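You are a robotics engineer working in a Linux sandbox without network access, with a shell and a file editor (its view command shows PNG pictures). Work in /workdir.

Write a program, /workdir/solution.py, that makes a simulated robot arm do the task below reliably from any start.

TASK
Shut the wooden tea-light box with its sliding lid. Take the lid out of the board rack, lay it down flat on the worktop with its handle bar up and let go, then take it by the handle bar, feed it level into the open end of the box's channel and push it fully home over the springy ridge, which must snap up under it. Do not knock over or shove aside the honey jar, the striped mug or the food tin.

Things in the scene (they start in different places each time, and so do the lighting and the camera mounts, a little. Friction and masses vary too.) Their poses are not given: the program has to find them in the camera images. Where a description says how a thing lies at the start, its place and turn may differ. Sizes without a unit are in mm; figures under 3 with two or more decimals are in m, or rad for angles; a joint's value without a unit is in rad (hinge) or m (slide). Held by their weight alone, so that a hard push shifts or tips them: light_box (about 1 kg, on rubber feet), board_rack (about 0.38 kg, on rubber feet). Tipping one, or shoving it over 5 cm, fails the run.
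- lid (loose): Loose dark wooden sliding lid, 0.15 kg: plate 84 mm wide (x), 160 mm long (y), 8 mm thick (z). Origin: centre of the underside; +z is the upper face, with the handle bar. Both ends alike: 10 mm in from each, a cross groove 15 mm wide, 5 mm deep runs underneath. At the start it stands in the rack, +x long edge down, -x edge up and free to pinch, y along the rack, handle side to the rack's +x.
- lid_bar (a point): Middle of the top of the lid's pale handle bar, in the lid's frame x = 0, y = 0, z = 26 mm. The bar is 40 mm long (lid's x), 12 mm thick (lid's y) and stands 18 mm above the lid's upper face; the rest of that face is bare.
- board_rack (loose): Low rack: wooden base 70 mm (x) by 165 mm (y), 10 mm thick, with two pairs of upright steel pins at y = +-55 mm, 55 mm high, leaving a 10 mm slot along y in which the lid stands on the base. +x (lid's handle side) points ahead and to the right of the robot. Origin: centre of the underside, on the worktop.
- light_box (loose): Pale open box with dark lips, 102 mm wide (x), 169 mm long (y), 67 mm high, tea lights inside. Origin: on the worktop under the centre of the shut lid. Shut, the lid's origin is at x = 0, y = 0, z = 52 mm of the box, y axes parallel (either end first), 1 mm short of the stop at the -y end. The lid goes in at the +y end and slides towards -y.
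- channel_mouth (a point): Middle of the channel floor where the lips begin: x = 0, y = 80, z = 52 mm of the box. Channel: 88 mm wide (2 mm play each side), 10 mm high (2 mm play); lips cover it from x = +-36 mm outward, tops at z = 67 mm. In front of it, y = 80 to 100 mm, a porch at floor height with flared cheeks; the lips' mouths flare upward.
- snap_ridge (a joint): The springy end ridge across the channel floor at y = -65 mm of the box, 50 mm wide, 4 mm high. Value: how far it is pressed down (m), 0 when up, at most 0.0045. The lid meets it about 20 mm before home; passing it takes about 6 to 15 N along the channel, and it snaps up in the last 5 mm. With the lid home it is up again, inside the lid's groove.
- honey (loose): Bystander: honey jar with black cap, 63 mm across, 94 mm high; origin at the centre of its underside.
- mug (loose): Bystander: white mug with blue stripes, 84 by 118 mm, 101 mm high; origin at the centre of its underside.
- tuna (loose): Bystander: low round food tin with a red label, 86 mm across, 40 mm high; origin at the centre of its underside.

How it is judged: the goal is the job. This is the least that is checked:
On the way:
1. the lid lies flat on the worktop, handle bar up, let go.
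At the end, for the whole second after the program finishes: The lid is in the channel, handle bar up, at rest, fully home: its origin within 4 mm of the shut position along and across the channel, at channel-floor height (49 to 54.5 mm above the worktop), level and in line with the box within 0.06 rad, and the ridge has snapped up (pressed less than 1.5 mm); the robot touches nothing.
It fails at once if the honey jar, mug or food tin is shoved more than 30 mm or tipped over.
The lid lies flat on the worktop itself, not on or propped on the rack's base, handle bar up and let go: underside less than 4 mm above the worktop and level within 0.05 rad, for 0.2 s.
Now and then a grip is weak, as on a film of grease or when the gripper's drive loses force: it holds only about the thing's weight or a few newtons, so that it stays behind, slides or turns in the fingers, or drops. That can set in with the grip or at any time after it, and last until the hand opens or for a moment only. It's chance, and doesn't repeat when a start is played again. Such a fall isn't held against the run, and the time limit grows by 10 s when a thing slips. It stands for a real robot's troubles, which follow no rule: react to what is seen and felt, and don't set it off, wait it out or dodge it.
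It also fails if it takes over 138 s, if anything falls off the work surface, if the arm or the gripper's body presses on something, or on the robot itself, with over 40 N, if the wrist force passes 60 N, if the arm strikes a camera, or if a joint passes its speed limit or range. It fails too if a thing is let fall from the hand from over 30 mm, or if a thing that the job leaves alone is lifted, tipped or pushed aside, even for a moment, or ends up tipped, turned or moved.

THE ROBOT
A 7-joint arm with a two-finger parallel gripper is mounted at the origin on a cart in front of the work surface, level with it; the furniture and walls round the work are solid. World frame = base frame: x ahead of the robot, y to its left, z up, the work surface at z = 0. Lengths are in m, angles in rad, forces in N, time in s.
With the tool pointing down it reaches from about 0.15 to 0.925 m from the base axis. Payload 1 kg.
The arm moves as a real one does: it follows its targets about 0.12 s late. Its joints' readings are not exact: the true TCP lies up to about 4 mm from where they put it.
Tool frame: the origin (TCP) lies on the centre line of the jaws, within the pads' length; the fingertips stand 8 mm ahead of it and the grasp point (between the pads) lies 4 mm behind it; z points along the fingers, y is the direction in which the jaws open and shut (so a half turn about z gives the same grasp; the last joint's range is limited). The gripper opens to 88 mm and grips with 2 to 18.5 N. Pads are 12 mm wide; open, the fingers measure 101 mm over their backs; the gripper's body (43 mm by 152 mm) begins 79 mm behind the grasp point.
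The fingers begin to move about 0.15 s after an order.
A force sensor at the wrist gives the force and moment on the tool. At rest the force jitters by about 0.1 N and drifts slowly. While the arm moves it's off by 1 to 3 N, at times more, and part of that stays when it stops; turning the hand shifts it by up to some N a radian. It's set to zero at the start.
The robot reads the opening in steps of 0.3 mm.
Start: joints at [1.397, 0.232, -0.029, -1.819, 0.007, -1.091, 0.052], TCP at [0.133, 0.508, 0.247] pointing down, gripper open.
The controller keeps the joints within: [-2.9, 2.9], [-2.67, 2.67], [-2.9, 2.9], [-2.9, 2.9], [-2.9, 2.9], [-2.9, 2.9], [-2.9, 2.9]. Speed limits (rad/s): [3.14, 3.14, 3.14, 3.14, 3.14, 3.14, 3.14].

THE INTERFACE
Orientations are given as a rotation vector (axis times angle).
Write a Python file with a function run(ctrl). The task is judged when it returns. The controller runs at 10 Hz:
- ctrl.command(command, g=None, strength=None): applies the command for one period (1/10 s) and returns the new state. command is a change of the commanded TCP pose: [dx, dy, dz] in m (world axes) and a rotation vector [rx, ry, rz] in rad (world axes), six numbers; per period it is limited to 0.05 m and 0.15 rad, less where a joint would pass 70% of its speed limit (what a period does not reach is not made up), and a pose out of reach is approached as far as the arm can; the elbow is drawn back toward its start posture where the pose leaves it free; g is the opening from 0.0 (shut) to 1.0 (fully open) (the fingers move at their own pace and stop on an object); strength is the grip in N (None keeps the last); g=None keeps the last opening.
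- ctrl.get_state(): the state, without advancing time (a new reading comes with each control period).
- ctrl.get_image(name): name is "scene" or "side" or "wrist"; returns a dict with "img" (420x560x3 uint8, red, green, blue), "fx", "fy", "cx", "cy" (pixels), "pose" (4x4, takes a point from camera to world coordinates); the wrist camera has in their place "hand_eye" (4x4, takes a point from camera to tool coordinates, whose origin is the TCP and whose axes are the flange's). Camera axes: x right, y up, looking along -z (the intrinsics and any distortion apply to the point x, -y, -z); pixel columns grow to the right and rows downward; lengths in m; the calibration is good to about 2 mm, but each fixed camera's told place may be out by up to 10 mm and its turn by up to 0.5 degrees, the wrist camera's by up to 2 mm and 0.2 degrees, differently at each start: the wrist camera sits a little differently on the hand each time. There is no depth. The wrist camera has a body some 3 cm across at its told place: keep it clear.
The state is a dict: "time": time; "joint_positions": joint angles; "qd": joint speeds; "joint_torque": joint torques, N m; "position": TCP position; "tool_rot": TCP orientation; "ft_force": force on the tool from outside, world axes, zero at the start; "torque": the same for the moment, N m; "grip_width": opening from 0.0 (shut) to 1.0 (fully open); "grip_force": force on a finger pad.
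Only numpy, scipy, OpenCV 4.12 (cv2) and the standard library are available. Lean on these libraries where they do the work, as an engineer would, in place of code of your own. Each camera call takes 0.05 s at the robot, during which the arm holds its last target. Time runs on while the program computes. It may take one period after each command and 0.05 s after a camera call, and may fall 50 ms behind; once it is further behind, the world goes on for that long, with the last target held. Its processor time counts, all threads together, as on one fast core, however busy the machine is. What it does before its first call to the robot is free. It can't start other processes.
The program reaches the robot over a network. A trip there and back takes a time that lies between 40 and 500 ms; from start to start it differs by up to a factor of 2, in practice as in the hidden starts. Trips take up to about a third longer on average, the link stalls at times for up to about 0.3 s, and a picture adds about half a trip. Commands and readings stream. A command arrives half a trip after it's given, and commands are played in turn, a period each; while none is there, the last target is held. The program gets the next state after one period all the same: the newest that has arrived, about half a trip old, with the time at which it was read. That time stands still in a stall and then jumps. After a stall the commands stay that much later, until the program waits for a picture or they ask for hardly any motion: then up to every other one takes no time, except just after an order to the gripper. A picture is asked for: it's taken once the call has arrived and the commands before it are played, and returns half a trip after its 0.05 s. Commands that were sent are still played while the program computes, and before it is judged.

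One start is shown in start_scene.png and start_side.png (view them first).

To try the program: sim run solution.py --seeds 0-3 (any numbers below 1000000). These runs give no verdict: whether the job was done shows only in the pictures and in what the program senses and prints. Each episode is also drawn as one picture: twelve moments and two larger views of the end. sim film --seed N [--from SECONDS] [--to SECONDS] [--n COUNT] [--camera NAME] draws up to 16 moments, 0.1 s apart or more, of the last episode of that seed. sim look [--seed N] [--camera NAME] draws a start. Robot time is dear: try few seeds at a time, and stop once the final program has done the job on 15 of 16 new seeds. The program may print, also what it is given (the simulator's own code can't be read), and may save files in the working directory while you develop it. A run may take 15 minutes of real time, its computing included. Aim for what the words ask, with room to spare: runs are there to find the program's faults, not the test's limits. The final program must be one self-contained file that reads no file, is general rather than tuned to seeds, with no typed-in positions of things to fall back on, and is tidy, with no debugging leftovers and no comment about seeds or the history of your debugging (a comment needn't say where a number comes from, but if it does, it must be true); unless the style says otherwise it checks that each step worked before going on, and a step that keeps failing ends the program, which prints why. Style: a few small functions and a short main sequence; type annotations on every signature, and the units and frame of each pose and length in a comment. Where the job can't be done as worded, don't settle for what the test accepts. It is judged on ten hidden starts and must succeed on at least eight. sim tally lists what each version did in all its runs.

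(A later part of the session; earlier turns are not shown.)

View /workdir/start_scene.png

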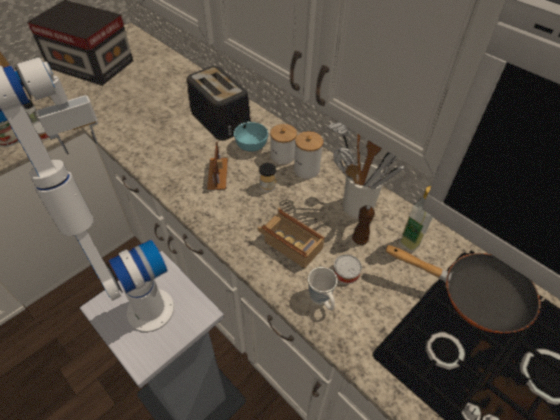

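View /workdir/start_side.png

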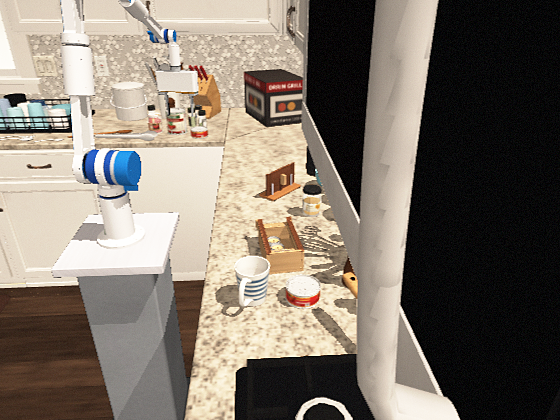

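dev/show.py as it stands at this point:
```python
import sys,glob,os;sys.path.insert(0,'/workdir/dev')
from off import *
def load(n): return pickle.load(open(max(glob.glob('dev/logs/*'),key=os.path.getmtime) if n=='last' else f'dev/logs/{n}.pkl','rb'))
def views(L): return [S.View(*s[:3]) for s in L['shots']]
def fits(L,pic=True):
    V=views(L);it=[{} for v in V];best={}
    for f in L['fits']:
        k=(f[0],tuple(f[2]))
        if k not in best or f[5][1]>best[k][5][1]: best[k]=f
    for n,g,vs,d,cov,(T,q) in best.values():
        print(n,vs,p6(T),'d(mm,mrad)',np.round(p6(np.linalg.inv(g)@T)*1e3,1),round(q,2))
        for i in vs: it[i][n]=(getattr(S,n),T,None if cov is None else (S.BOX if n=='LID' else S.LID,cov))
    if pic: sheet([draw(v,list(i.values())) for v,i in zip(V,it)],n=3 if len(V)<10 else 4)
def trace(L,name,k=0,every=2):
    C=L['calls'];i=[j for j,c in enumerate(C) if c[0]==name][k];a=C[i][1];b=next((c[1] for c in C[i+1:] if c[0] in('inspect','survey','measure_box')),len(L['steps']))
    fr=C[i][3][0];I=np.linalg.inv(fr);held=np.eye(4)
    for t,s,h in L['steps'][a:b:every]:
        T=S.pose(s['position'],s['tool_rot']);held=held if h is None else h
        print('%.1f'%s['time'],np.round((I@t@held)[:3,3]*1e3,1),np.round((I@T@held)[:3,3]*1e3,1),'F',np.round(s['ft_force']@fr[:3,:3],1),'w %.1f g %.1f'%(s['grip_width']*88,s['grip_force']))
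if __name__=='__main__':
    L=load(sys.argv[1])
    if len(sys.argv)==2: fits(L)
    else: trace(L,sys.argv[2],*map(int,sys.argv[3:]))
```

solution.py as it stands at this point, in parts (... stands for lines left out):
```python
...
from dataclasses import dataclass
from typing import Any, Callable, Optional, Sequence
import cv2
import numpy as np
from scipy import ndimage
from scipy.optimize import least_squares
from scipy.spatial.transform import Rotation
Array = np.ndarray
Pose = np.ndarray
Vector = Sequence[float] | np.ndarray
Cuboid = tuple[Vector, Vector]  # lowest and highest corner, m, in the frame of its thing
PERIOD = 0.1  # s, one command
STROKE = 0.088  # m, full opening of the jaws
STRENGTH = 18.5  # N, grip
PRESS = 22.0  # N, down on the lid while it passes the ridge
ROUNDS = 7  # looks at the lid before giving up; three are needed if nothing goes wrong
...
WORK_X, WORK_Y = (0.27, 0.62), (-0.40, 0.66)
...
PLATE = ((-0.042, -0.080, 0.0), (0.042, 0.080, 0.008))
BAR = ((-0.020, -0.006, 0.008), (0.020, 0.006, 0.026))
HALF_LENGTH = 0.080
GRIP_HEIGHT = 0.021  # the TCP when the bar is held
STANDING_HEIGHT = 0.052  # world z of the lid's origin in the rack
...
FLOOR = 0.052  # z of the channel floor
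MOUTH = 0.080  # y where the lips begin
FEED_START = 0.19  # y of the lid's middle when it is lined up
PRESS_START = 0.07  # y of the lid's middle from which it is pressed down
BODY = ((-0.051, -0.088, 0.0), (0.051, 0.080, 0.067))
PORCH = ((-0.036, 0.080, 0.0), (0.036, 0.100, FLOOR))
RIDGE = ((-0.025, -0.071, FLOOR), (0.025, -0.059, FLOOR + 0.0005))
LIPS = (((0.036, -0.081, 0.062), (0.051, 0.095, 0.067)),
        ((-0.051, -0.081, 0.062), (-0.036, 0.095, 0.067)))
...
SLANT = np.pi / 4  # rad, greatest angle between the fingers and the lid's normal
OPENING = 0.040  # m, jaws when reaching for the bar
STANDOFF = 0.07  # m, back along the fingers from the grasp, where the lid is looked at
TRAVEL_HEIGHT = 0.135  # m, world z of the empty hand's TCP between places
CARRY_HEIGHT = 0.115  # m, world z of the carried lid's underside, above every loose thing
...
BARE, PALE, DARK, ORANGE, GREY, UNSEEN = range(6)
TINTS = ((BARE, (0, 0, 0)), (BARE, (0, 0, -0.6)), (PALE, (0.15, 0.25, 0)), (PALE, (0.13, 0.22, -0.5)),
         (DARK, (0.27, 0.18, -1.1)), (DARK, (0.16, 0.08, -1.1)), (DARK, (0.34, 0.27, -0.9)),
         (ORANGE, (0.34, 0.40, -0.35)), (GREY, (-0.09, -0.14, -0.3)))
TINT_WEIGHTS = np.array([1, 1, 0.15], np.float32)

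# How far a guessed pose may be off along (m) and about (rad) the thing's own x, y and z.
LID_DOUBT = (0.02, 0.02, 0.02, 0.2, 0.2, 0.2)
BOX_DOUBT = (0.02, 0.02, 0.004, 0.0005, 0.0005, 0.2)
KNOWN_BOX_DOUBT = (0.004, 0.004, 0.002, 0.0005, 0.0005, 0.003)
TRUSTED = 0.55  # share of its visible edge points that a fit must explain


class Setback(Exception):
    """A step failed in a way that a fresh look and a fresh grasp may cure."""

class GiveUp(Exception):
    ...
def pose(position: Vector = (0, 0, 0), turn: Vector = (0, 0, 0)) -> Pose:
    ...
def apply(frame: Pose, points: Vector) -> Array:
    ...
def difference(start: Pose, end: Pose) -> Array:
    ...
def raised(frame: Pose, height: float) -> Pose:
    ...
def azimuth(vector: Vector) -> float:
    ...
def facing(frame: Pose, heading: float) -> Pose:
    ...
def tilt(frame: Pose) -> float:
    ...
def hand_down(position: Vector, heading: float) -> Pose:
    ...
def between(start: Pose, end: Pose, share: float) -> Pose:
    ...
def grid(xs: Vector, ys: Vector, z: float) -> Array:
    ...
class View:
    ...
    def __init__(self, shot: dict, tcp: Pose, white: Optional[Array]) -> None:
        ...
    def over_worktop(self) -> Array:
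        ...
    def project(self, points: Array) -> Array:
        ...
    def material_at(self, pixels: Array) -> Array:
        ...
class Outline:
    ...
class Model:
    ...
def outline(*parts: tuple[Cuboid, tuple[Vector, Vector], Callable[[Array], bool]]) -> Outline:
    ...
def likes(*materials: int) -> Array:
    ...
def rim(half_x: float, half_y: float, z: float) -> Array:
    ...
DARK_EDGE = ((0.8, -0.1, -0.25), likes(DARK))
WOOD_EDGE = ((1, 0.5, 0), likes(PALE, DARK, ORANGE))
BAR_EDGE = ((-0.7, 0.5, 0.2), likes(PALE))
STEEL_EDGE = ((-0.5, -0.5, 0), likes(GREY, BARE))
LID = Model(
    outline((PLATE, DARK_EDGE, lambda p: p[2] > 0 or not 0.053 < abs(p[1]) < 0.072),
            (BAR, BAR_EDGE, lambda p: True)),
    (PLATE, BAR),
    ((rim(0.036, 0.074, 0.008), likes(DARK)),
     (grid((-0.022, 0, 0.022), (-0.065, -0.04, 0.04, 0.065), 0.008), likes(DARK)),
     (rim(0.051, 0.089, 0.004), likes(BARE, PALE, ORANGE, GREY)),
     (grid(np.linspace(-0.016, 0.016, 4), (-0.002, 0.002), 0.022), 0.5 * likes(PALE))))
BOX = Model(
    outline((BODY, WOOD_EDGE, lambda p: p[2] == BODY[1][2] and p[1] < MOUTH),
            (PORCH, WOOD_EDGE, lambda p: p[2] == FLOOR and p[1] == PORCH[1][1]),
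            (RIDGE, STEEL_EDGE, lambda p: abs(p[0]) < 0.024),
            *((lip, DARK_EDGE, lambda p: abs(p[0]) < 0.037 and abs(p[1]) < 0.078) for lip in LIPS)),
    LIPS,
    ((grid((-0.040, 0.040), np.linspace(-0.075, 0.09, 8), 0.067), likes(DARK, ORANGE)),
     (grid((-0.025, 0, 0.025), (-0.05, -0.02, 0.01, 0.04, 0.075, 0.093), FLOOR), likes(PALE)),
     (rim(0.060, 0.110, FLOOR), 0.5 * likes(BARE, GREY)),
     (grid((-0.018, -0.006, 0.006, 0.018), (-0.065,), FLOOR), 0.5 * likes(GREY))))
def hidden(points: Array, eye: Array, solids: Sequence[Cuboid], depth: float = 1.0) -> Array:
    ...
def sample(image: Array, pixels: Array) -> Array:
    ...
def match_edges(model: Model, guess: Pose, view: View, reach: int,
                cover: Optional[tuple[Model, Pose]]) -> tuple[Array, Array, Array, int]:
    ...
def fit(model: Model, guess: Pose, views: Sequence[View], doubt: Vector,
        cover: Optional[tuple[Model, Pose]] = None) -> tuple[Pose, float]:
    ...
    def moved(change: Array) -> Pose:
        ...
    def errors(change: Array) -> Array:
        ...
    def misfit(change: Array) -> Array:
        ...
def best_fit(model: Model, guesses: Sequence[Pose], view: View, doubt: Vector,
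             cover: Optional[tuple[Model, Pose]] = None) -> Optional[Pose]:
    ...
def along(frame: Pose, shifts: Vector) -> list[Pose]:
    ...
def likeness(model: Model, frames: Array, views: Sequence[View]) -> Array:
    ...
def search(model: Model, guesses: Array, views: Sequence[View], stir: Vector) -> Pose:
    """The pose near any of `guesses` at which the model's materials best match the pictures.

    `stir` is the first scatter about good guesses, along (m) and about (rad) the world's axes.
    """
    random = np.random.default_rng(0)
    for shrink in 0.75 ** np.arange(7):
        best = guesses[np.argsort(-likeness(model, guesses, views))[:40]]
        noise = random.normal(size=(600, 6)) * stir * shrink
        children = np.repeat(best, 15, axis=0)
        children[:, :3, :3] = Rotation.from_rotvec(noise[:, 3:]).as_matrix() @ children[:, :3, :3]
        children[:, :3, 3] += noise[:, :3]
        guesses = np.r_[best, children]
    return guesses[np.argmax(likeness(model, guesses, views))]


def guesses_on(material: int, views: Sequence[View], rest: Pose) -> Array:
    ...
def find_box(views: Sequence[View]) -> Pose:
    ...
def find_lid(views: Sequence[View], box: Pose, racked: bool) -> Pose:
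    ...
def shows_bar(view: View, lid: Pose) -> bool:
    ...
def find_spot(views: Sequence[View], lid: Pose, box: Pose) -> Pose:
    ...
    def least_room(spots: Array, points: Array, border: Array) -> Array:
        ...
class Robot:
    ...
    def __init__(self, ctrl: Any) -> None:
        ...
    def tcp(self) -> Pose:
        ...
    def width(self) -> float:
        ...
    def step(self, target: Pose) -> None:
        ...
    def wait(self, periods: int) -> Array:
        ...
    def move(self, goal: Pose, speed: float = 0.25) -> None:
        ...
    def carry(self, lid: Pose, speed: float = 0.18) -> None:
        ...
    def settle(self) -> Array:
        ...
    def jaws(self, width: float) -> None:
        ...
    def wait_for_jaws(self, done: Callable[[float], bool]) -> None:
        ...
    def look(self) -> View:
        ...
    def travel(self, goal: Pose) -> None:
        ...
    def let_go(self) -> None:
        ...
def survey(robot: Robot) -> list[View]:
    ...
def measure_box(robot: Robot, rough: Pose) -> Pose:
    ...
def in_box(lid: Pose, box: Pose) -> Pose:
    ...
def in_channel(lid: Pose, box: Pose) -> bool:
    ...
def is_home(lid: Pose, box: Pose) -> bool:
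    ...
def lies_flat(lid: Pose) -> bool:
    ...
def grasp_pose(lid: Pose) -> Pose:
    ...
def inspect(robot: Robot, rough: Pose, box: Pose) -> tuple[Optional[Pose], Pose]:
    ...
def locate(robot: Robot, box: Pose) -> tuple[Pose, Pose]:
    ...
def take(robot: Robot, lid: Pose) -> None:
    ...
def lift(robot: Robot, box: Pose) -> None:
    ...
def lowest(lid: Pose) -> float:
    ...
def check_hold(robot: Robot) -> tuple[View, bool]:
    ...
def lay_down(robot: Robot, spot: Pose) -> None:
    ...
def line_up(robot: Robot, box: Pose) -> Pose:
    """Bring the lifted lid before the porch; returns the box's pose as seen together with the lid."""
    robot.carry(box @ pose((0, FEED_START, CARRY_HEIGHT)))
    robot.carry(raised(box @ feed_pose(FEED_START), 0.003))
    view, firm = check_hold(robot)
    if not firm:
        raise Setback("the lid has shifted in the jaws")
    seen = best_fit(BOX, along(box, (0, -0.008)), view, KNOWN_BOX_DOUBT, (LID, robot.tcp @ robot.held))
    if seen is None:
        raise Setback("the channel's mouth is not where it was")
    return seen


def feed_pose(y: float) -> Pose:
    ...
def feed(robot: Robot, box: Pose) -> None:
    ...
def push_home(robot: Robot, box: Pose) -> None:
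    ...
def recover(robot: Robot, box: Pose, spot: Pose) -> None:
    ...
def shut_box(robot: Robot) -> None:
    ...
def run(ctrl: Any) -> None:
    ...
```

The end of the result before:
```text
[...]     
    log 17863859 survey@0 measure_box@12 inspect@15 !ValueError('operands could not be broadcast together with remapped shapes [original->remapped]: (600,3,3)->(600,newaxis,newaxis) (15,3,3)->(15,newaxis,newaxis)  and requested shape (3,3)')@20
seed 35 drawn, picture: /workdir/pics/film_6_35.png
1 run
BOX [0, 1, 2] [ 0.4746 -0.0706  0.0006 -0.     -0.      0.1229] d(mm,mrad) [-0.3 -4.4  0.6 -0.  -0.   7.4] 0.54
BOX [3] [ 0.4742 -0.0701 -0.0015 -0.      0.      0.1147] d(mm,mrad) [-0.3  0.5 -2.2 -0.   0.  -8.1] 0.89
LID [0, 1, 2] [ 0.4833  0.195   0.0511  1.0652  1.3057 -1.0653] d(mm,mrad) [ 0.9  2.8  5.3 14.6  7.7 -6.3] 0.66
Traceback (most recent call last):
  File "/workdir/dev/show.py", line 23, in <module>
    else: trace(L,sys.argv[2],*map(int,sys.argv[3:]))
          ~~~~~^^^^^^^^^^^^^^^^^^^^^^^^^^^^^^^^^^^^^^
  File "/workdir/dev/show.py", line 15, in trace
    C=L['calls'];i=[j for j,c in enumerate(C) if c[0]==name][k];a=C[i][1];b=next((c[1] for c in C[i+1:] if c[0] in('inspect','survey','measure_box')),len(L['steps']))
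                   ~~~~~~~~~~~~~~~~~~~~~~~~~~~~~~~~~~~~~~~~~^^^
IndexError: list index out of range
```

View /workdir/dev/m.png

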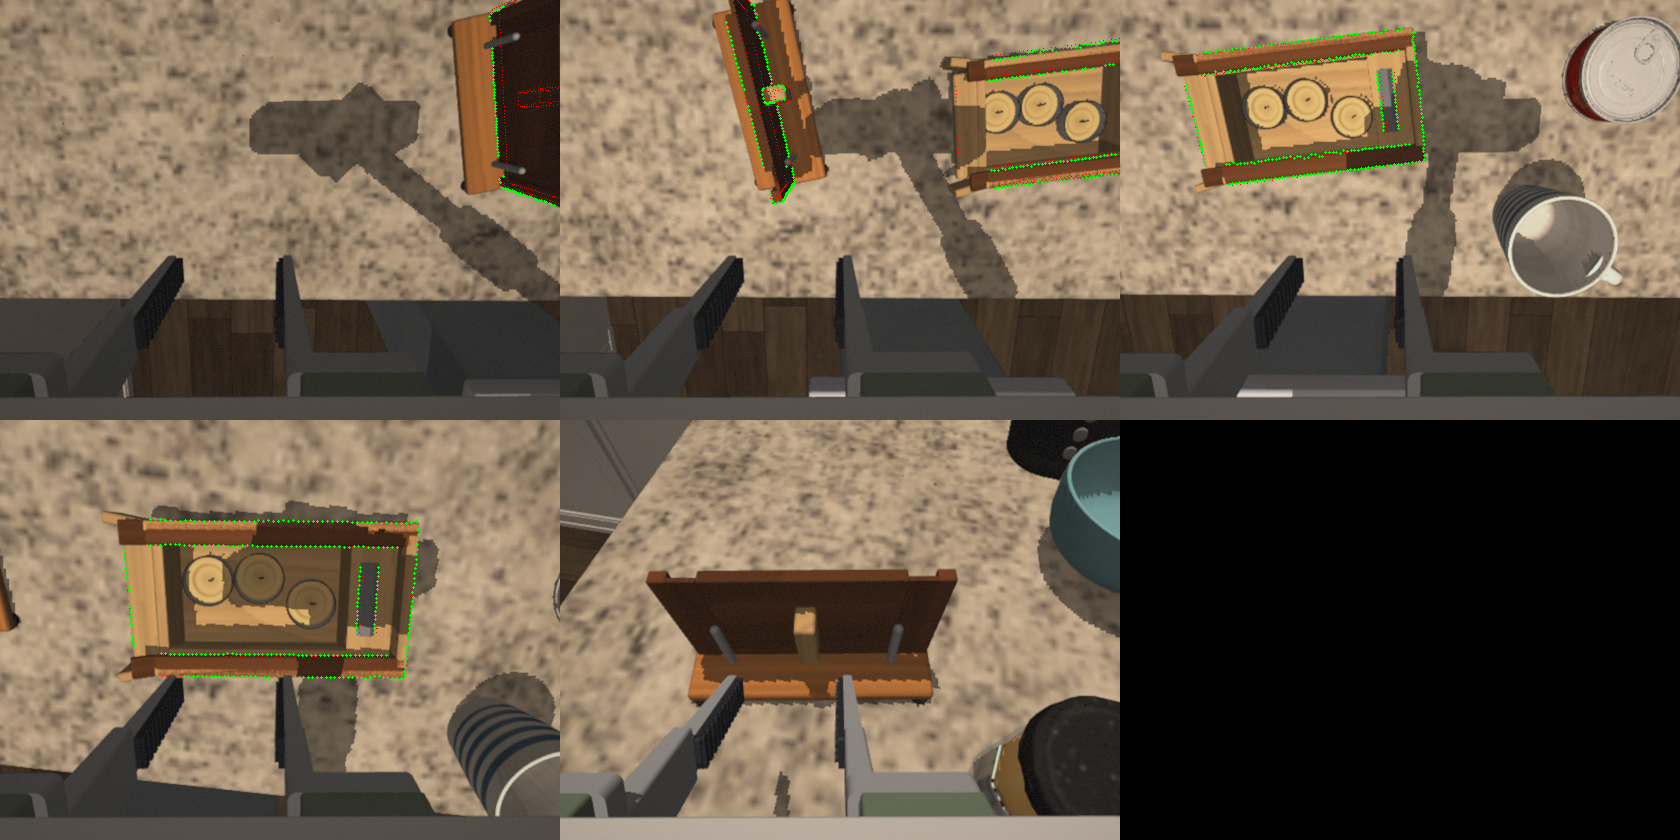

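```bash
cd /workdir; python3 - <<'E'
s=open('solution.py').read()
s=s.replace('''        noise = random.normal(size=(600, 6)) * stir * shrink
        children = np.repeat(best, 15, axis=0)
''','''        children = np.repeat(best, 600 // len(best), axis=0)
        noise = random.normal(size=(len(children), 6)) * stir * shrink
''')
open('solution.py','w').write(s)
E
wc solution.py; python3 -m pyflakes solution.py; python3 dev/mk.py; sim run dev/w.py --seeds 35; python3 dev/show.py last;  python3 dev/show.py last feed 0 3
```

View /workdir/dev/m.png

```text
  792  4974 37582 solution.py
seed 35: stopped at 138.01 s: out of time (138.01 s, 2.17 s of it while the program computed)
  peaks (forces smoothed over 0.04 s; joint_speed as a share of its limit): {'wrist_N': 11.45, 'joint_speed': 0.66}
  printed:
      lid [486.4 196.8  51.2] tilt 1.582 in box [   42.8   263.8    52.8  1287.1 -1167.3  1263.9] box [474.1 -70.1  -1.6]
      lid [437.5 341.4  -1.8] tilt 0.010 in box [   10.9   413.     -0.2     9.9    -3.8 -1067.8] box [474.1 -70.1  -1.6]
    Setback: the channel's mouth is not where it was
      lid [437.6 340.2  -1.7] tilt 0.006 in box [   10.9   411.8    -0.1     4.4    -5.2 -1057.2] box [474.1 -70.1  -1.6]
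    Setback: the channel's mouth is not where it was
      lid [438.1 340.3  -1.8] tilt 0.009 in box [   11.4   411.9    -0.1     9.1    -2.1 -1056.6] box [474.1 -70.1  -1.6]
    Setback: the channel's mouth is not where it was
      lid [437.5 340.   -1.7] tilt 0.005 in box [   10.8   411.7    -0.1     4.5    -3.4 -1056.8] box [474.1 -70.1  -1.6]
seed 35 drawn, picture: /workdir/pics/film_7_35.png
1 run
BOX [0, 1, 2] [ 0.4746 -0.0706  0.0006 -0.     -0.      0.1229] d(mm,mrad) [-0.3 -4.4  0.6 -0.  -0.   7.4] 0.54
BOX [3] [ 0.4742 -0.0701 -0.0015 -0.      0.      0.1147] d(mm,mrad) [-0.3  0.5 -2.2 -0.   0.  -8.1] 0.89
LID [0, 1, 2] [ 0.4833  0.195   0.0511  1.0652  1.3057 -1.0653] d(mm,mrad) [ 0.9  2.8  5.3 14.6  7.7 -6.3] 0.66
Traceback (most recent call last):
  File "/workdir/dev/show.py", line 23, in <module>
    else: trace(L,sys.argv[2],*map(int,sys.argv[3:]))
          ~~~~~^^^^^^^^^^^^^^^^^^^^^^^^^^^^^^^^^^^^^^
  File "/workdir/dev/show.py", line 15, in trace
    C=L['calls'];i=[j for j,c in enumerate(C) if c[0]==name][k];a=C[i][1];b=next((c[1] for c in C[i+1:] if c[0] in('inspect','survey','measure_box')),len(L['steps']))
                   ~~~~~~~~~~~~~~~~~~~~~~~~~~~~~~~~~~~~~~~~~^^^
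IndexError: list index out of range
```

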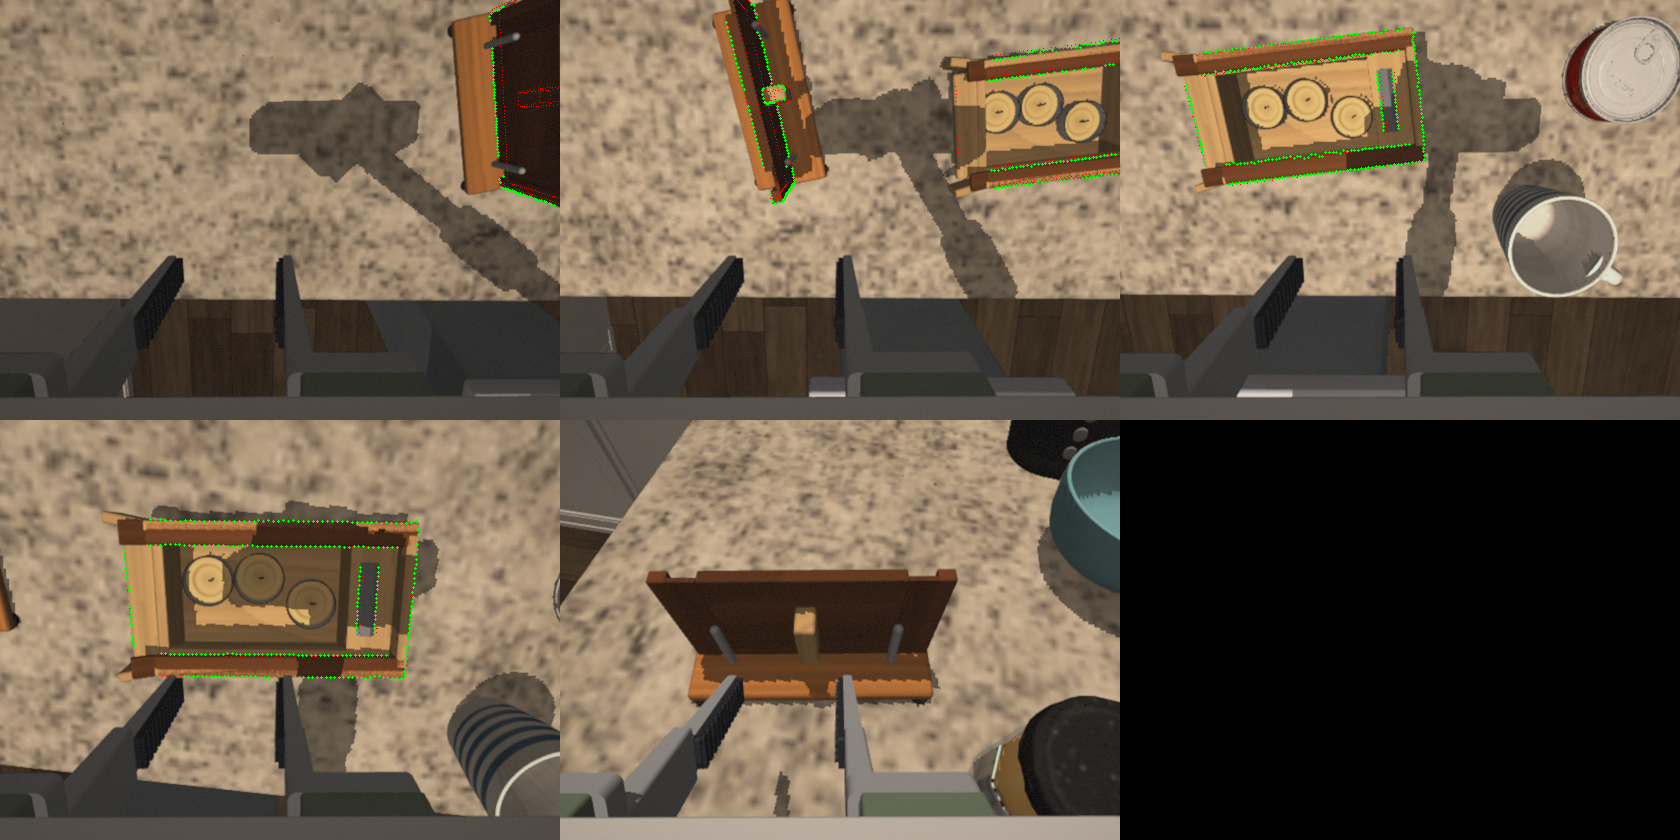

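```bash
cd /workdir; python3 - <<'E'
s=open('solution.py').read()
def rep(a,b):
    global s
    assert s.count(a)==1,a
    s=s.replace(a,b)
rep('''    robot.carry(box @ pose((0, FEED_START, CARRY_HEIGHT)))
    robot.carry(raised(box @ feed_pose(FEED_START), 0.003))
''','''    robot.carry(box @ pose((0, 0.17, CARRY_HEIGHT)))
    robot.carry(box @ pose((0, 0.16, 0.09)))
''')
rep('''along(box, (0, -0.008)), view, KNOWN''','''[box], view, KNOWN''')
rep('''        raise Setback("the channel's mouth is not where it was")
    return seen
''','''        raise Setback("the channel is not where it was")
    robot.carry(seen @ pose((0, FEED_START, 0.085)), 0.1)
    robot.carry(seen @ feed_pose(FEED_START), 0.04)
    return seen
''')
rep("KNOWN_BOX_DOUBT = (0.004, 0.004,","KNOWN_BOX_DOUBT = (0.004, 0.0005,")
open('solution.py','w').write(s)
s=open('dev/mk.py').read()
s=s.replace("        st(s,t);","        if s.state['time']>float(G.get('TMAX',135))+10*any('slip' in c[0] for c in L['calls']): raise KeyError('time')\n        st(s,t);")
open('dev/mk.py','w').write(s)
E
echo "TMAX=90" > dev/x2.py; python3 dev/mk.py dev/x2.py; sim run dev/w.py --seeds 35; python3 dev/show.py last;  python3 dev/show.py last feed 0 3
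```

View /workdir/dev/m.png

```text
seed 35: ran (91.72 s, 1.19 s of it while the program computed)
  peaks (forces smoothed over 0.04 s; joint_speed as a share of its limit): {'wrist_N': 36.14, 'joint_speed': 0.66}
  printed:
      lid [486.4 196.8  51.1] tilt 1.582 in box [   42.8   263.8    52.8  1287.  -1167.2  1264.1] box [474.1 -70.1  -1.6]
      lid [437.4 341.4  -1.8] tilt 0.010 in box [   10.8   413.     -0.2     9.8    -3.6 -1066.4] box [474.1 -70.1  -1.6]
      lid [478.  -68.1  52.4] tilt 0.006 in box [ 1.2 15.8 53.1 -5.6 -2.6  0.4] box [478.6 -84.   -0.7]
    Traceback (most recent call last):
      File "/workdir/dev/w.py", line 826, in run
        try: _run(ctrl)
             ~~~~^^^^^^
      File "/workdir/dev/w.py", line 791, in run
        shut_box(Robot(ctrl))
        ~~~~~~~~^^^^^^^^^^^^^
      File "/workdir/dev/w.py", line 765, in shut_box
        lid, box = locate(robot, box)
                   ~~~~~~^^^^^^^^^^^^
      File "/workdir/dev/w.py", line 621, in locate
        lid, box = inspect(robot, robot.lid, box)
                   ~~~~~~~^^^^^^^^^^^^^^^^^^^^^^^
      File "/workdir/dev/w.py", line 821, in w
        try: return o(*a,**k)
                    ~^^^^^^^^
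      File "/workdir/dev/w.py", line 603, in inspect
        robot.travel(grasp_pose(rough) @ pose((0, 0, -STANDOFF)))
        ~~~~~~~~~~~~^^^^^^^^^^^^^^^^^^^^^^^^^^^^^^^^^^^^^^^^^^^^^
      File "/workdir/dev/w.py", line 536, in travel
        self.move(goal)
        ~~~~~~~~~^^^^^^
      File "/workdir/dev/w.py", line 494, in move
        self.step(between(start, goal, share))
        ~~~~~~~~~^^^^^^^^^^^^^^^^^^^^^^^^^^^^^
      File "/workdir/dev/w.py", line 805, in step
        if s.state['time']>float(G.get('TMAX',135))+10*any('slip' in c[0] for c in L['calls']): raise KeyError('time')
                                                                                                ^^^^^^^^^^^^^^^^^^^^^^
    KeyError: 'time'
    
    log 67618275 survey@0 measure_box@12 inspect@15 take@21 lift@24 lay_down@25 inspect@37 take@45 lift@49 line_up@50 feed@56 push_home@62 inspect@74 take@76 feed@79 push_home@80 inspect@90 !KeyError('time')@90
seed 35 drawn, picture: /workdir/pics/film_8_35.png
1 run
BOX [0, 1, 2] [ 0.4743 -0.0706  0.0005 -0.     -0.      0.1283] d(mm,mrad) [-0.7 -4.3  0.5 -0.  -0.   5.1] 0.5
BOX [3] [ 0.4741 -0.0701 -0.0016 -0.      0.      0.1152] d(mm,mrad) [ -0.1  12.5  -2.1  -0.    0.  -13.1] 0.87
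LID [0, 1, 2] [ 0.4834  0.195   0.0511  1.0651  1.3052 -1.0644] d(mm,mrad) [ 0.9  4.1  5.2 51.7  7.5 -5.3] 0.66
LID [4] [ 0.4864  0.1968  0.0511  1.0597  1.3131 -1.0579] d(mm,mrad) [-0.1  3.3 -1.2 -8.8  3.6 -2.1] 0.84
LID [5] [ 0.4406  0.3407  0.0403 -0.0015  0.005   2.2046] d(mm,mrad) [ 0.2 -1.   0.4  3.1  2.9  5. ] 0.9
LID [6] [ 0.4374  0.3414 -0.0018 -0.0036 -0.0117  2.1903] d(mm,mrad) [  3.2 -12.   -0.3  -8.5  -3.7  -8.9] 0.89
LID [7] [ 0.4562  0.0873  0.0884  0.0013 -0.0009  0.115 ] d(mm,mrad) [ -4.9  -1.6   0.7   1.3 249.1  -0.4] 0.87
BOX [7] [ 0.4726 -0.0703 -0.0003 -0.      0.      0.1153] d(mm,mrad) [-1.5  0.   1.3  0.   0.   0.1] 0.86
BOX [8] [ 0.4786 -0.084  -0.0007 -0.      0.      0.1181] d(mm,mrad) [  4.4 -14.3  -0.4   0.   -0.    2.8] 0.86
LID [8] [ 0.478  -0.0681  0.0524 -0.0055 -0.0029  0.1185] d(mm,mrad) [  6.9  -3.6   6.7   8.5 -28.3   7.2] 0.74
55.8 [  0.  189.6  60.2] [  1.3 191.   78.1] F [-0.5  0.2 -2. ] w 11.6 g 18.5
56.1 [ -0.  189.4  60.2] [  0.2 189.5  62.7] F [-0.1  0.4 -1.2] w 11.6 g 18.5
56.4 [  0.  189.4  60.2] [  0.2 189.8  60.3] F [-0.1 -0.  -1.3] w 11.6 g 18.5
56.8 [  0.  189.4  60.2] [ -0.1 189.5  60.1] F [-0.4 -0.2 -1.2] w 11.6 g 18.5
57.0 [  0.  184.9  60.2] [ -0.3 189.3  60. ] F [-0.3  0.1 -1.7] w 11.6 g 18.5
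57.4 [ -0.  180.4  60.2] [ -0.6 188.7  59.9] F [-0.6  0.1 -1.5] w 11.6 g 18.5
57.6 [  0.  175.9  60.2] [ -0.1 184.1  60.1] F [-0.5  0.1 -1.8] w 11.6 g 18.5
58.0 [ -0.  171.4  60. ] [  0.  179.2  60.2] F [-0.3  0.5 -1.7] w 11.6 g 18.5
58.2 [ -0.  167.1  57.3] [  0.1 175.5  60.2] F [-0.5  0.1 -1.5] w 11.6 g 18.5
58.5 [ -0.  162.7  54.6] [  0.3 169.5  59.6] F [-0.2  0.5 -1.3] w 11.6 g 18.5
58.8 [ -0.  158.2  53. ] [  0.6 165.9  56.9] F [-0.7  0.5 -1.6] w 11.6 g 18.5
59.1 [ -0.  153.7  53. ] [  0.1 161.6  53.9] F [-0.2  0.4 -1.8] w 11.6 g 18.5
59.4 [ -0.  149.2  53. ] [  0.2 159.9  53. ] F [-0.5  2.  -1.7] w 11.6 g 18.5
59.8 [ -0.  144.7  53. ] [ -0.1 152.4  52.8] F [-0.3  0.2 -2.4] w 11.6 g 18.5
60.0 [ -0.  135.7  53. ] [ -0.1 148.2  52.7] F [-0.3  0.4 -2.5] w 11.6 g 18.5
60.3 [ -0.  126.7  53. ] [ -0.1 143.6  52.6] F [-0.8  0.3 -2.4] w 11.6 g 18.5
60.7 [ -0.  117.7  53. ] [ -0.1 133.6  52.8] F [-0.5  0.6 -3. ] w 11.6 g 18.5
61.0 [ -0.  108.7  53. ] [ -0.1 124.8  52.9] F [-0.5  0.8 -2.5] w 11.6 g 18.5
61.2 [-0.  99.7 53. ] [ -0.2 116.3  52.9] F [-0.2  0.5 -3. ] w 11.6 g 18.5
61.5 [-0.  90.7 53. ] [ -0.5 108.   53. ] F [-0.7  0.4 -3.3] w 11.6 g 18.5
61.8 [-0.  81.7 53. ] [-0.3 98.3 53.2] F [-0.5  0.8 -4.1] w 11.6 g 18.5
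62.1 [-0.  72.7 53. ] [ 0.1 88.7 53.1] F [-0.2  0.9 -3.7] w 11.6 g 18.5
62.5 [ 0.  67.9 51.2] [ 0.1 79.7 53.1] F [-0.4  1.  -3.7] w 11.6 g 18.5
62.8 [ 0.  65.2 50.7] [ 0.  70.8 53. ] F [-0.6  0.7 -3.1] w 11.6 g 18.5
63.0 [ 0.  62.5 50.3] [ 0.2 66.8 51.5] F [-0.5  0.1 -1. ] w 11.6 g 18.5
63.3 [ 0.  59.8 49.9] [ 0.4 64.2 51.2] F [-0.1  0.8  1.4] w 11.6 g 18.5
63.7 [ 0.  57.1 49.6] [ 1.1 62.1 51.1] F [-0.9  1.6  5.6] w 11.6 g 18.5
63.9 [ 0.  54.4 49.3] [ 1.6 60.1 51.1] F [-0.9  1.7  6.8] w 11.6 g 18.5
64.2 [ 0.  51.7 49.1] [ 2.1 57.3 51. ] F [-0.7  2.2  8. ] w 11.6 g 18.5
64.6 [ 0.  49.  48.8] [ 2.6 54.4 51. ] F [-0.8  2.4  8.7] w 11.6 g 18.5
64.8 [ 0.  46.3 48.6] [ 2.8 52.2 51. ] F [-1.1  2.9 10.2] w 11.6 g 18.5
65.1 [ 0.  43.6 48.5] [ 3.  49.4 51. ] F [-1.2  3.3 11.4] w 11.6 g 18.5
65.5 [ 0.  40.9 48.3] [ 3.1 46.7 51. ] F [-1.3  3.6 12.5] w 11.6 g 18.5
65.7 [ 0.  38.2 48.2] [ 3.2 44.3 51. ] F [-1.9  4.  13.9] w 11.6 g 18.5
66.0 [ 0.  35.5 48.1] [ 3.3 41.8 51. ] F [-2.6  4.7 14.9] w 11.6 g 18.5
66.3 [ 0.  32.8 48. ] [ 3.3 39.5 51. ] F [-2.5  4.4 15.6] w 11.6 g 18.5
66.6 [ 0.  30.1 48. ] [ 3.3 36.5 51. ] F [-2.7  4.3 16.1] w 11.6 g 18.5
66.9 [ 0.  27.4 47.9] [ 3.4 33.8 51. ] F [-2.8  4.8 16.8] w 11.6 g 18.5
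67.2 [ 0.  24.7 47.9] [ 3.4 31.5 51. ] F [-3.   4.9 17.1] w 11.6 g 18.5
67.6 [ 0.  22.  47.8] [ 3.4 28.2 51. ] F [-3.1  4.9 17.4] w 11.6 g 18.5
67.8 [ 0.  19.3 47.8] [ 3.5 26.3 51. ] F [-3.1  5.  17.1] w 11.6 g 18.5
68.2 [ 0.  16.6 47.8] [ 3.5 22.8 51. ] F [-3.   5.7 17.8] w 11.6 g 18.5
68.4 [ 0.  13.9 47.8] [ 3.5 22.3 51. ] F [-3.9  8.4 19.9] w 11.6 g 18.6
68.8 [ 0.  11.2 47.8] [ 3.5 20.5 51. ] F [-4.2  9.5 21. ] w 11.6 g 18.6
69.0 [ 0.   8.5 47.9] [ 3.6 18.7 51. ] F [-4.5 10.8 21.9] w 11.6 g 18.6
69.4 [ 0.   5.8 47.9] [ 3.6 16.9 50.9] F [-4.9 12.  22.2] w 11.6 g 18.6
69.6 [ 0.   3.1 48. ] [ 3.9 14.8 51. ] F [-3.7 10.8 20.3] w 11.6 g 18.6
69.9 [ 0.   0.4 48. ] [ 4.7 11.6 51. ] F [-2.2 10.7 18.6] w 11.6 g 18.5
70.2 [ 0.  -2.3 48. ] [ 5.1  8.7 51.1] F [-1.6 10.2 17.5] w 11.6 g 18.5
70.5 [ 0. -5. 48.] [ 5.4  5.9 51.1] F [-1.5 10.6 17.5] w 11.6 g 18.5
70.8 [ 0. -5. 48.] [ 5.6  3.9 51.1] F [-1.2 10.5 17.3] w 11.6 g 18.5
71.1 [ 0.  -5.  47.9] [ 5.8  1.  51.2] F [-1.  10.3 17.5] w 11.6 g 18.5
71.4 [ 0.  -5.  47.9] [ 5.8  1.  51.1] F [-1.3 10.4 17.9] w 11.6 g 18.5
71.7 [ 3.8 -1.1 50.4] [ 5.8  1.  51.1] F [-1.3 10.5 18.3] w 11.6 g 18.5
72.1 [ 5.8  1.  51.6] [ 5.8  1.  51.2] F [-2.1  8.5 17.4] w 11.6 g 18.5
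72.4 [ 5.8  1.  51.6] [ 5.9  1.3 51.7] F [-3.3  4.  12. ] w 11.6 g 18.5
72.8 [ 5.8  1.  51.6] [ 6.1  0.7 51.5] F [-0.3  0.1  0.1] w 36.6 g 0.0
73.0 [ 5.8  1.  51.6] [ 6.1  0.7 51.5] F [-0.3  0.2 -0.1] w 39.9 g 0.0
73.4 [ 5.8  1.  56.3] [ 5.7  0.8 51.3] F [-0.1  0.1 -0.1] w 39.9 g 0.0
73.6 [  5.3   0.8 104.1] [ 5.7  0.8 51.3] F [-0.3  0.2  0.2] w 39.9 g 0.0
```

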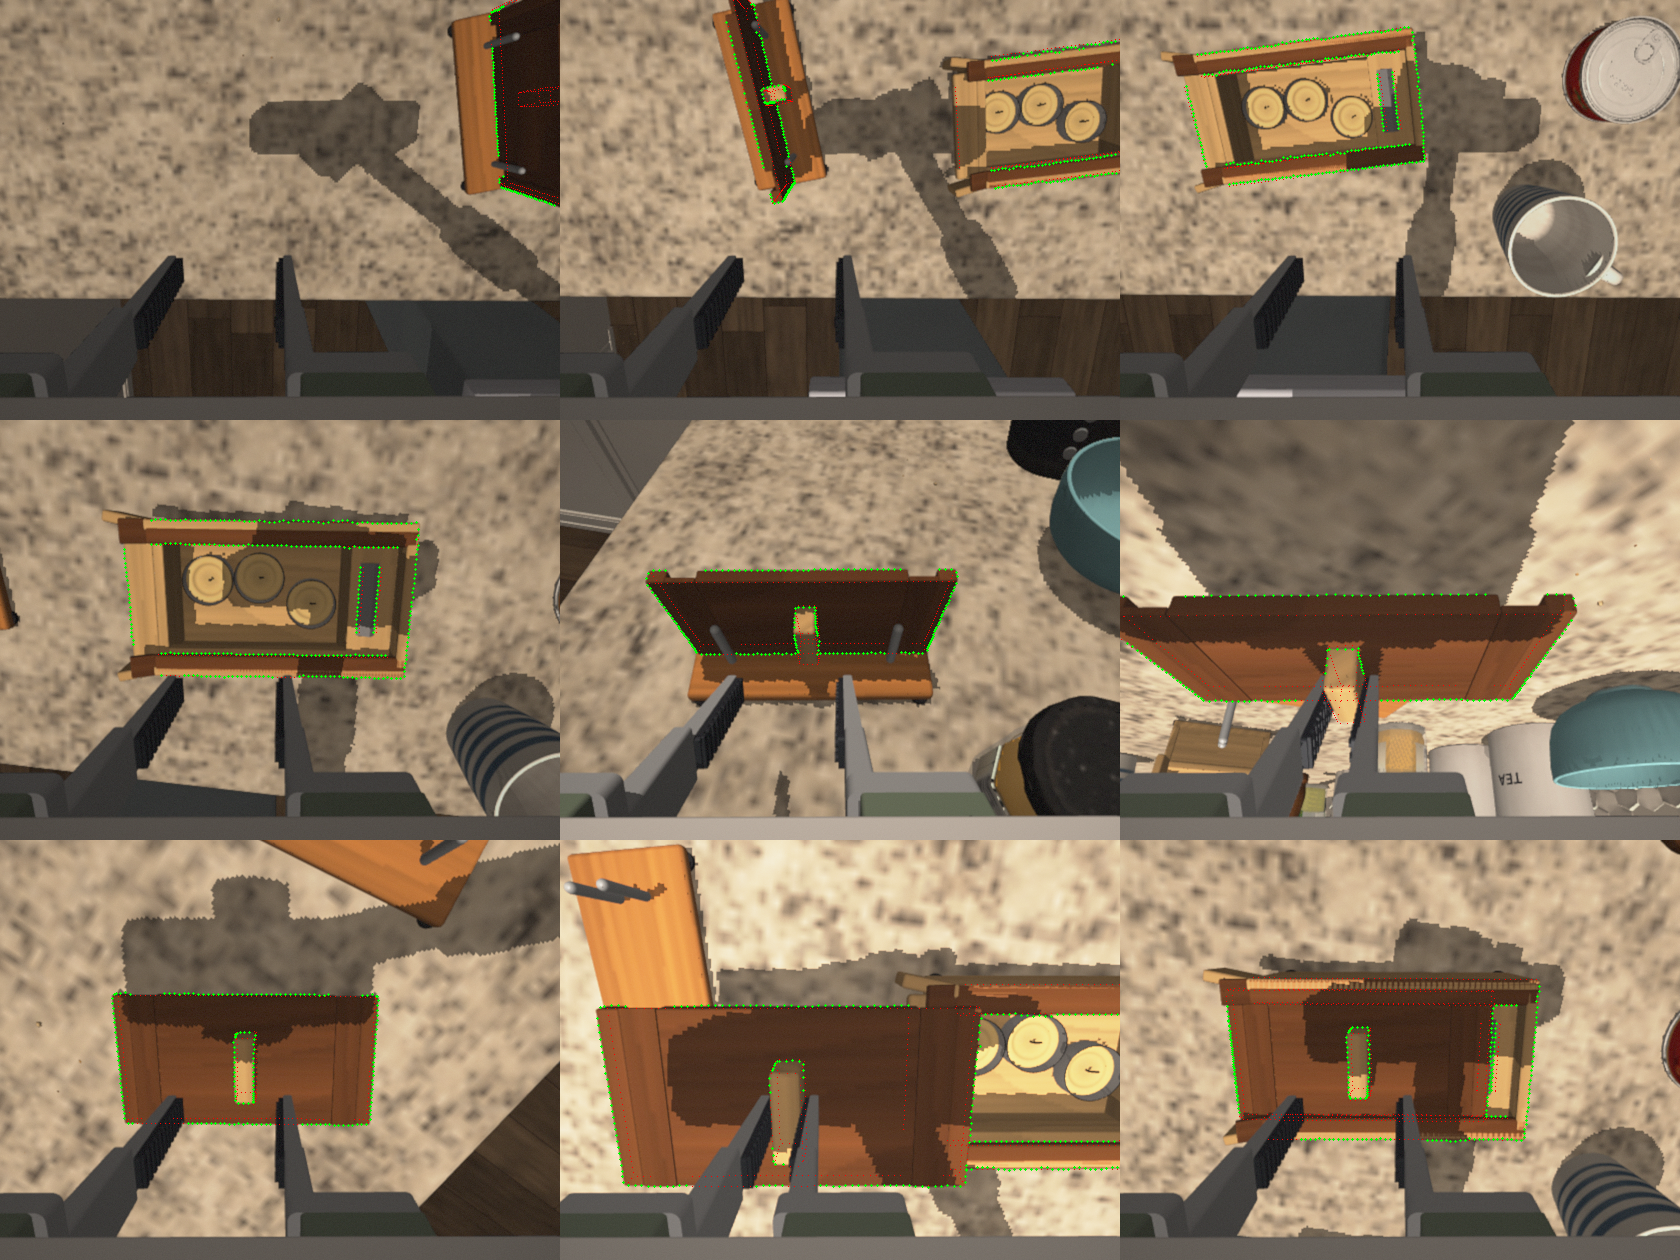

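```bash
cd /workdir; python3 dev/show.py last feed 1 2; python3 dev/show.py last lay_down 0 3 | tail -22
```

View /workdir/pics/film_8_35.png

```text
79.2 [ 1.1 15.8 53.1] [ 1.3 16.9 53.1] F [-1.4  2.1  4. ] w 11.6 g 18.5
79.4 [ 0.4 15.8 53. ] [ 1.3 16.9 53.1] F [-1.5  2.4  4.3] w 11.6 g 18.5
79.6 [ 0.  15.8 53. ] [ 1.4 16.9 53.1] F [-1.4  2.8  4.1] w 11.6 g 18.5
79.8 [ 0.  15.8 53. ] [ 1.3 16.9 53. ] F [-0.3  4.3  4.5] w 11.6 g 18.5
80.0 [ 0.  15.8 53. ] [ 1.2 16.9 53. ] F [0.6 4.4 5.3] w 11.6 g 18.5
80.2 [ 0.  15.8 53. ] [ 1.2 16.9 53. ] F [0.8 4.5 5.3] w 11.6 g 18.5
80.4 [ 0.  15.8 51.3] [ 1.2 16.9 53. ] F [0.8 4.4 5.3] w 11.6 g 18.5
80.6 [ 0.  15.8 51. ] [ 1.2 16.9 53. ] F [0.8 4.5 5.3] w 11.6 g 18.5
80.8 [ 0.  15.8 50.7] [ 1.2 16.9 53. ] F [0.8 4.4 5.2] w 11.6 g 18.5
80.9 [ 0.  15.8 50.4] [ 1.2 16.9 52.9] F [-0.9  5.1 10.9] w 11.6 g 18.5
81.2 [ 0.  15.8 50.2] [ 1.2 16.8 52.7] F [-2.5  5.3 13.1] w 11.6 g 18.5
81.3 [ 0.  15.8 50. ] [ 1.3 16.8 52.6] F [-2.8  5.2 14.2] w 11.6 g 18.5
81.6 [ 0.  15.8 49.8] [ 1.3 16.8 52.5] F [-3.3  5.5 15.5] w 11.6 g 18.5
81.8 [ 0.  15.8 49.7] [ 1.3 16.8 52.4] F [-3.7  5.5 16.1] w 11.6 g 18.5
82.0 [ 0.  15.8 49.5] [ 1.3 16.7 52.4] F [-4.2  5.6 17. ] w 11.6 g 18.5
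82.1 [ 0.  15.8 49.4] [ 1.3 16.7 52.3] F [-4.3  5.7 17.4] w 11.6 g 18.5
82.4 [ 0.  15.8 49.2] [ 1.3 16.7 52.2] F [-4.8  5.9 18.3] w 11.6 g 18.5
82.6 [ 0.  15.8 49.1] [ 1.3 16.7 52.2] F [-5.   5.7 18.9] w 11.6 g 18.5
82.8 [ 0.  15.8 49. ] [ 1.3 16.7 52.1] F [-5.2  5.9 19.6] w 11.6 g 18.5
83.0 [ 0.  15.8 48.9] [ 1.3 16.7 52.1] F [-5.3  6.  20. ] w 11.6 g 18.5
83.2 [ 0.  15.8 48.8] [ 1.4 16.7 52.1] F [-5.6  5.9 20.1] w 11.6 g 18.5
83.4 [ 0.  15.8 48.7] [ 1.4 16.6 52. ] F [-5.8  5.9 20.8] w 11.6 g 18.5
83.5 [ 0.  15.8 48.6] [ 1.4 16.6 52. ] F [-6.   6.1 21.1] w 11.6 g 18.5
83.8 [ 0.  15.8 48.5] [ 1.4 16.6 52. ] F [-6.4  5.8 21.6] w 11.6 g 18.5
84.0 [ 0.  15.8 48.4] [ 1.4 16.6 51.9] F [-6.4  5.7 22.1] w 11.6 g 18.5
84.2 [ 0.  15.8 48.4] [ 1.4 16.6 51.9] F [-6.5  5.9 22.6] w 11.6 g 18.5
84.4 [ 0.  15.8 48.3] [ 1.4 16.6 51.9] F [-6.7  6.  22.5] w 11.6 g 18.5
84.6 [ 0.  14.9 48.2] [ 1.4 16.6 51.9] F [-6.7  6.  23.3] w 11.6 g 18.5
84.8 [ 0.  13.1 48.2] [ 1.4 16.6 51.9] F [-7.   6.  23.7] w 11.6 g 18.5
84.9 [ 0.  11.3 48.1] [ 1.4 16.6 51.8] F [-7.2  6.2 24. ] w 11.6 g 18.5
85.2 [ 0.   9.5 48.1] [ 1.4 16.5 51.8] F [-6.3 10.  26.1] w 11.6 g 18.5
85.4 [ 0.   7.7 48.1] [ 1.5 16.5 51.8] F [-7.3 12.3 29.4] w 11.6 g 18.5
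85.6 [ 0.   5.9 48.1] [ 1.5 16.5 51.8] F [-8.2 14.8 31.3] w 11.6 g 18.5
85.8 [ 0.   4.1 48.2] [ 2.2 15.3 51.8] F [-6.4 13.1 28.6] w 11.6 g 18.5
86.0 [ 0.   2.3 48.2] [ 3.  13.5 51.8] F [-5.2 13.  26.7] w 11.6 g 18.5
86.2 [ 0.   0.5 48.2] [ 3.7 11.4 51.8] F [-3.6 12.6 25.1] w 11.6 g 18.5
86.4 [ 0.  -1.3 48.1] [ 4.1  9.6 51.8] F [-3.  12.8 24. ] w 11.6 g 18.5
86.6 [ 0.  -3.1 48.1] [ 4.5  7.5 51.8] F [-2.5 12.3 23.1] w 11.6 g 18.5
86.8 [ 0.  -4.9 48. ] [ 4.8  5.8 51.8] F [-2.  12.4 22.7] w 11.6 g 18.5
87.0 [ 0. -5. 48.] [ 5.   3.9 51.8] F [-1.8 12.1 22.6] w 11.6 g 18.5
87.2 [ 0.  -5.  47.9] [ 5.3  2.2 51.8] F [-1.7 12.6 22.8] w 11.6 g 18.5
87.3 [ 0.  -5.  47.8] [ 5.4  0.8 51.8] F [-1.6 12.4 22.8] w 11.6 g 18.5
87.6 [ 0.  -5.  47.8] [ 5.4  0.5 51.8] F [-1.7 12.3 23.4] w 11.6 g 18.5
87.8 [ 0.  -5.  47.7] [ 5.4  0.5 51.8] F [-2.  12.3 23.8] w 11.6 g 18.5
88.0 [ 1.9 -3.1 49.3] [ 5.4  0.5 51.8] F [-2.3 12.5 24. ] w 11.6 g 18.5
88.2 [ 4.9 -0.  51.9] [ 5.5  0.5 51.8] F [-2.5 12.6 24.2] w 11.6 g 18.5
88.5 [ 5.4  0.5 52.3] [ 5.4  0.6 51.8] F [-2.5  9.5 20.6] w 11.6 g 18.5
88.7 [ 5.4  0.5 52.3] [ 5.5  0.7 52.3] F [-2.3  6.2 14.3] w 11.6 g 18.5
88.9 [ 5.4  0.5 52.3] [ 5.5  0.8 52.5] F [-0.5  5.1  7.1] w 12.0 g 3.6
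89.1 [ 5.4  0.5 52.3] [ 5.  -0.2 51.8] F [-0.1  0.5 -0.1] w 39.2 g 0.0
89.3 [ 5.4  0.5 52.3] [ 5.  -0.2 51.8] F [-0.3  0.3 -0.3] w 39.9 g 0.0
89.5 [ 5.4  0.5 57. ] [ 5.  -0.1 51.8] F [-0.3  0.4 -0.2] w 39.9 g 0.0
89.7 [ 5.2  0.4 87.3] [ 5.  -0.1 51.8] F [-0.2  0.5 -0.2] w 39.9 g 0.0
89.9 [  5.    0.3 117.6] [ 5.1 -0.  52. ] F [-0.2  0.4 -0.4] w 39.9 g 0.0
30.6 [-0.1  0.4 18.1] [-0.2  1.  40.3] F [-0.5  0.1 -1.4] w 12.0 g 18.5
30.9 [0. 0. 4.] [-0.3  1.1 32.8] F [-0.8 -0.4 -2.1] w 12.0 g 18.5
31.2 [0. 0. 4.] [-0.5  1.  11.1] F [-0.4  0.5 -1.4] w 12.0 g 18.5
31.5 [0. 0. 4.] [-0.   0.1  4.1] F [-0.7  0.4 -1.5] w 12.0 g 18.5
31.8 [0. 0. 4.] [ 0.2 -0.5  3.9] F [-0.5  0.5 -1.7] w 12.0 g 18.5
32.1 [0. 0. 4.] [ 0.2 -0.4  3.9] F [-0.5  0.3 -1.6] w 12.0 g 18.5
32.4 [0. 0. 4.] [ 0.  -0.1  4. ] F [-0.6  0.4 -1.6] w 12.0 g 18.5
32.7 [0. 0. 4.] [ 0. -0.  4.] F [-0.7  0.4 -1.3] w 12.0 g 18.5
32.9 [0.  0.  3.6] [ 0. -0.  4.] F [-0.7  0.2 -1.5] w 12.0 g 18.5
33.3 [0.  0.  2.4] [ 0. -0.  4.] F [-0.8  0.3 -1.5] w 12.0 g 18.5
33.6 [0.  0.  1.2] [-0.   0.   3.5] F [-0.6  0.3 -1.6] w 12.0 g 18.5
33.9 [ 0.  0. -0.] [ 0.  -0.   2.3] F [-0.6  0.3 -1.8] w 12.0 g 18.5
34.2 [ 0.   0.  -1.2] [-0.  -0.   1.1] F [-0.8  0.2 -1.4] w 12.0 g 18.5
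34.5 [ 0.   0.  -2.4] [-0.  -0.  -0.2] F [-0.8  0.2 -1.3] w 12.0 g 18.5
34.8 [ 0.   0.  -3.2] [ 0.1  0.2 -1.1] F [-0.6 -0.3 -0.1] w 12.0 g 18.5
35.1 [ 0.1  0.1 -1.8] [ 0.4  0.6 -1.5] F [-1.3 -0.9  4.1] w 12.0 g 18.5
35.5 [ 0.1  0.2 -1.1] [ 0.5  0.6 -1.6] F [-1.1 -0.5  4.4] w 12.0 g 18.5
35.8 [ 0.1  0.2 -1.1] [ 0.4  0.5 -1.5] F [-0.5  0.6  2.5] w 12.0 g 18.5
36.1 [ 0.1  0.2 -1.1] [-0.7  0.  -1.8] F [-0.6  0.1 -0.3] w 37.6 g 0.0
36.4 [ 0.1  0.2 -1.1] [ 0.   0.  -1.2] F [-0.7  0.3 -0.1] w 39.9 g 0.0
36.6 [-24.5   0.2  23.7] [ 0.2 -0.1 -1.2] F [-0.7  0.1 -0.2] w 39.9 g 0.0
37.0 [-49.2   0.3  48.5] [-3.6 -0.6  4.3] F [-0.2  0.7 -0.9] w 39.9 g 0.0
```

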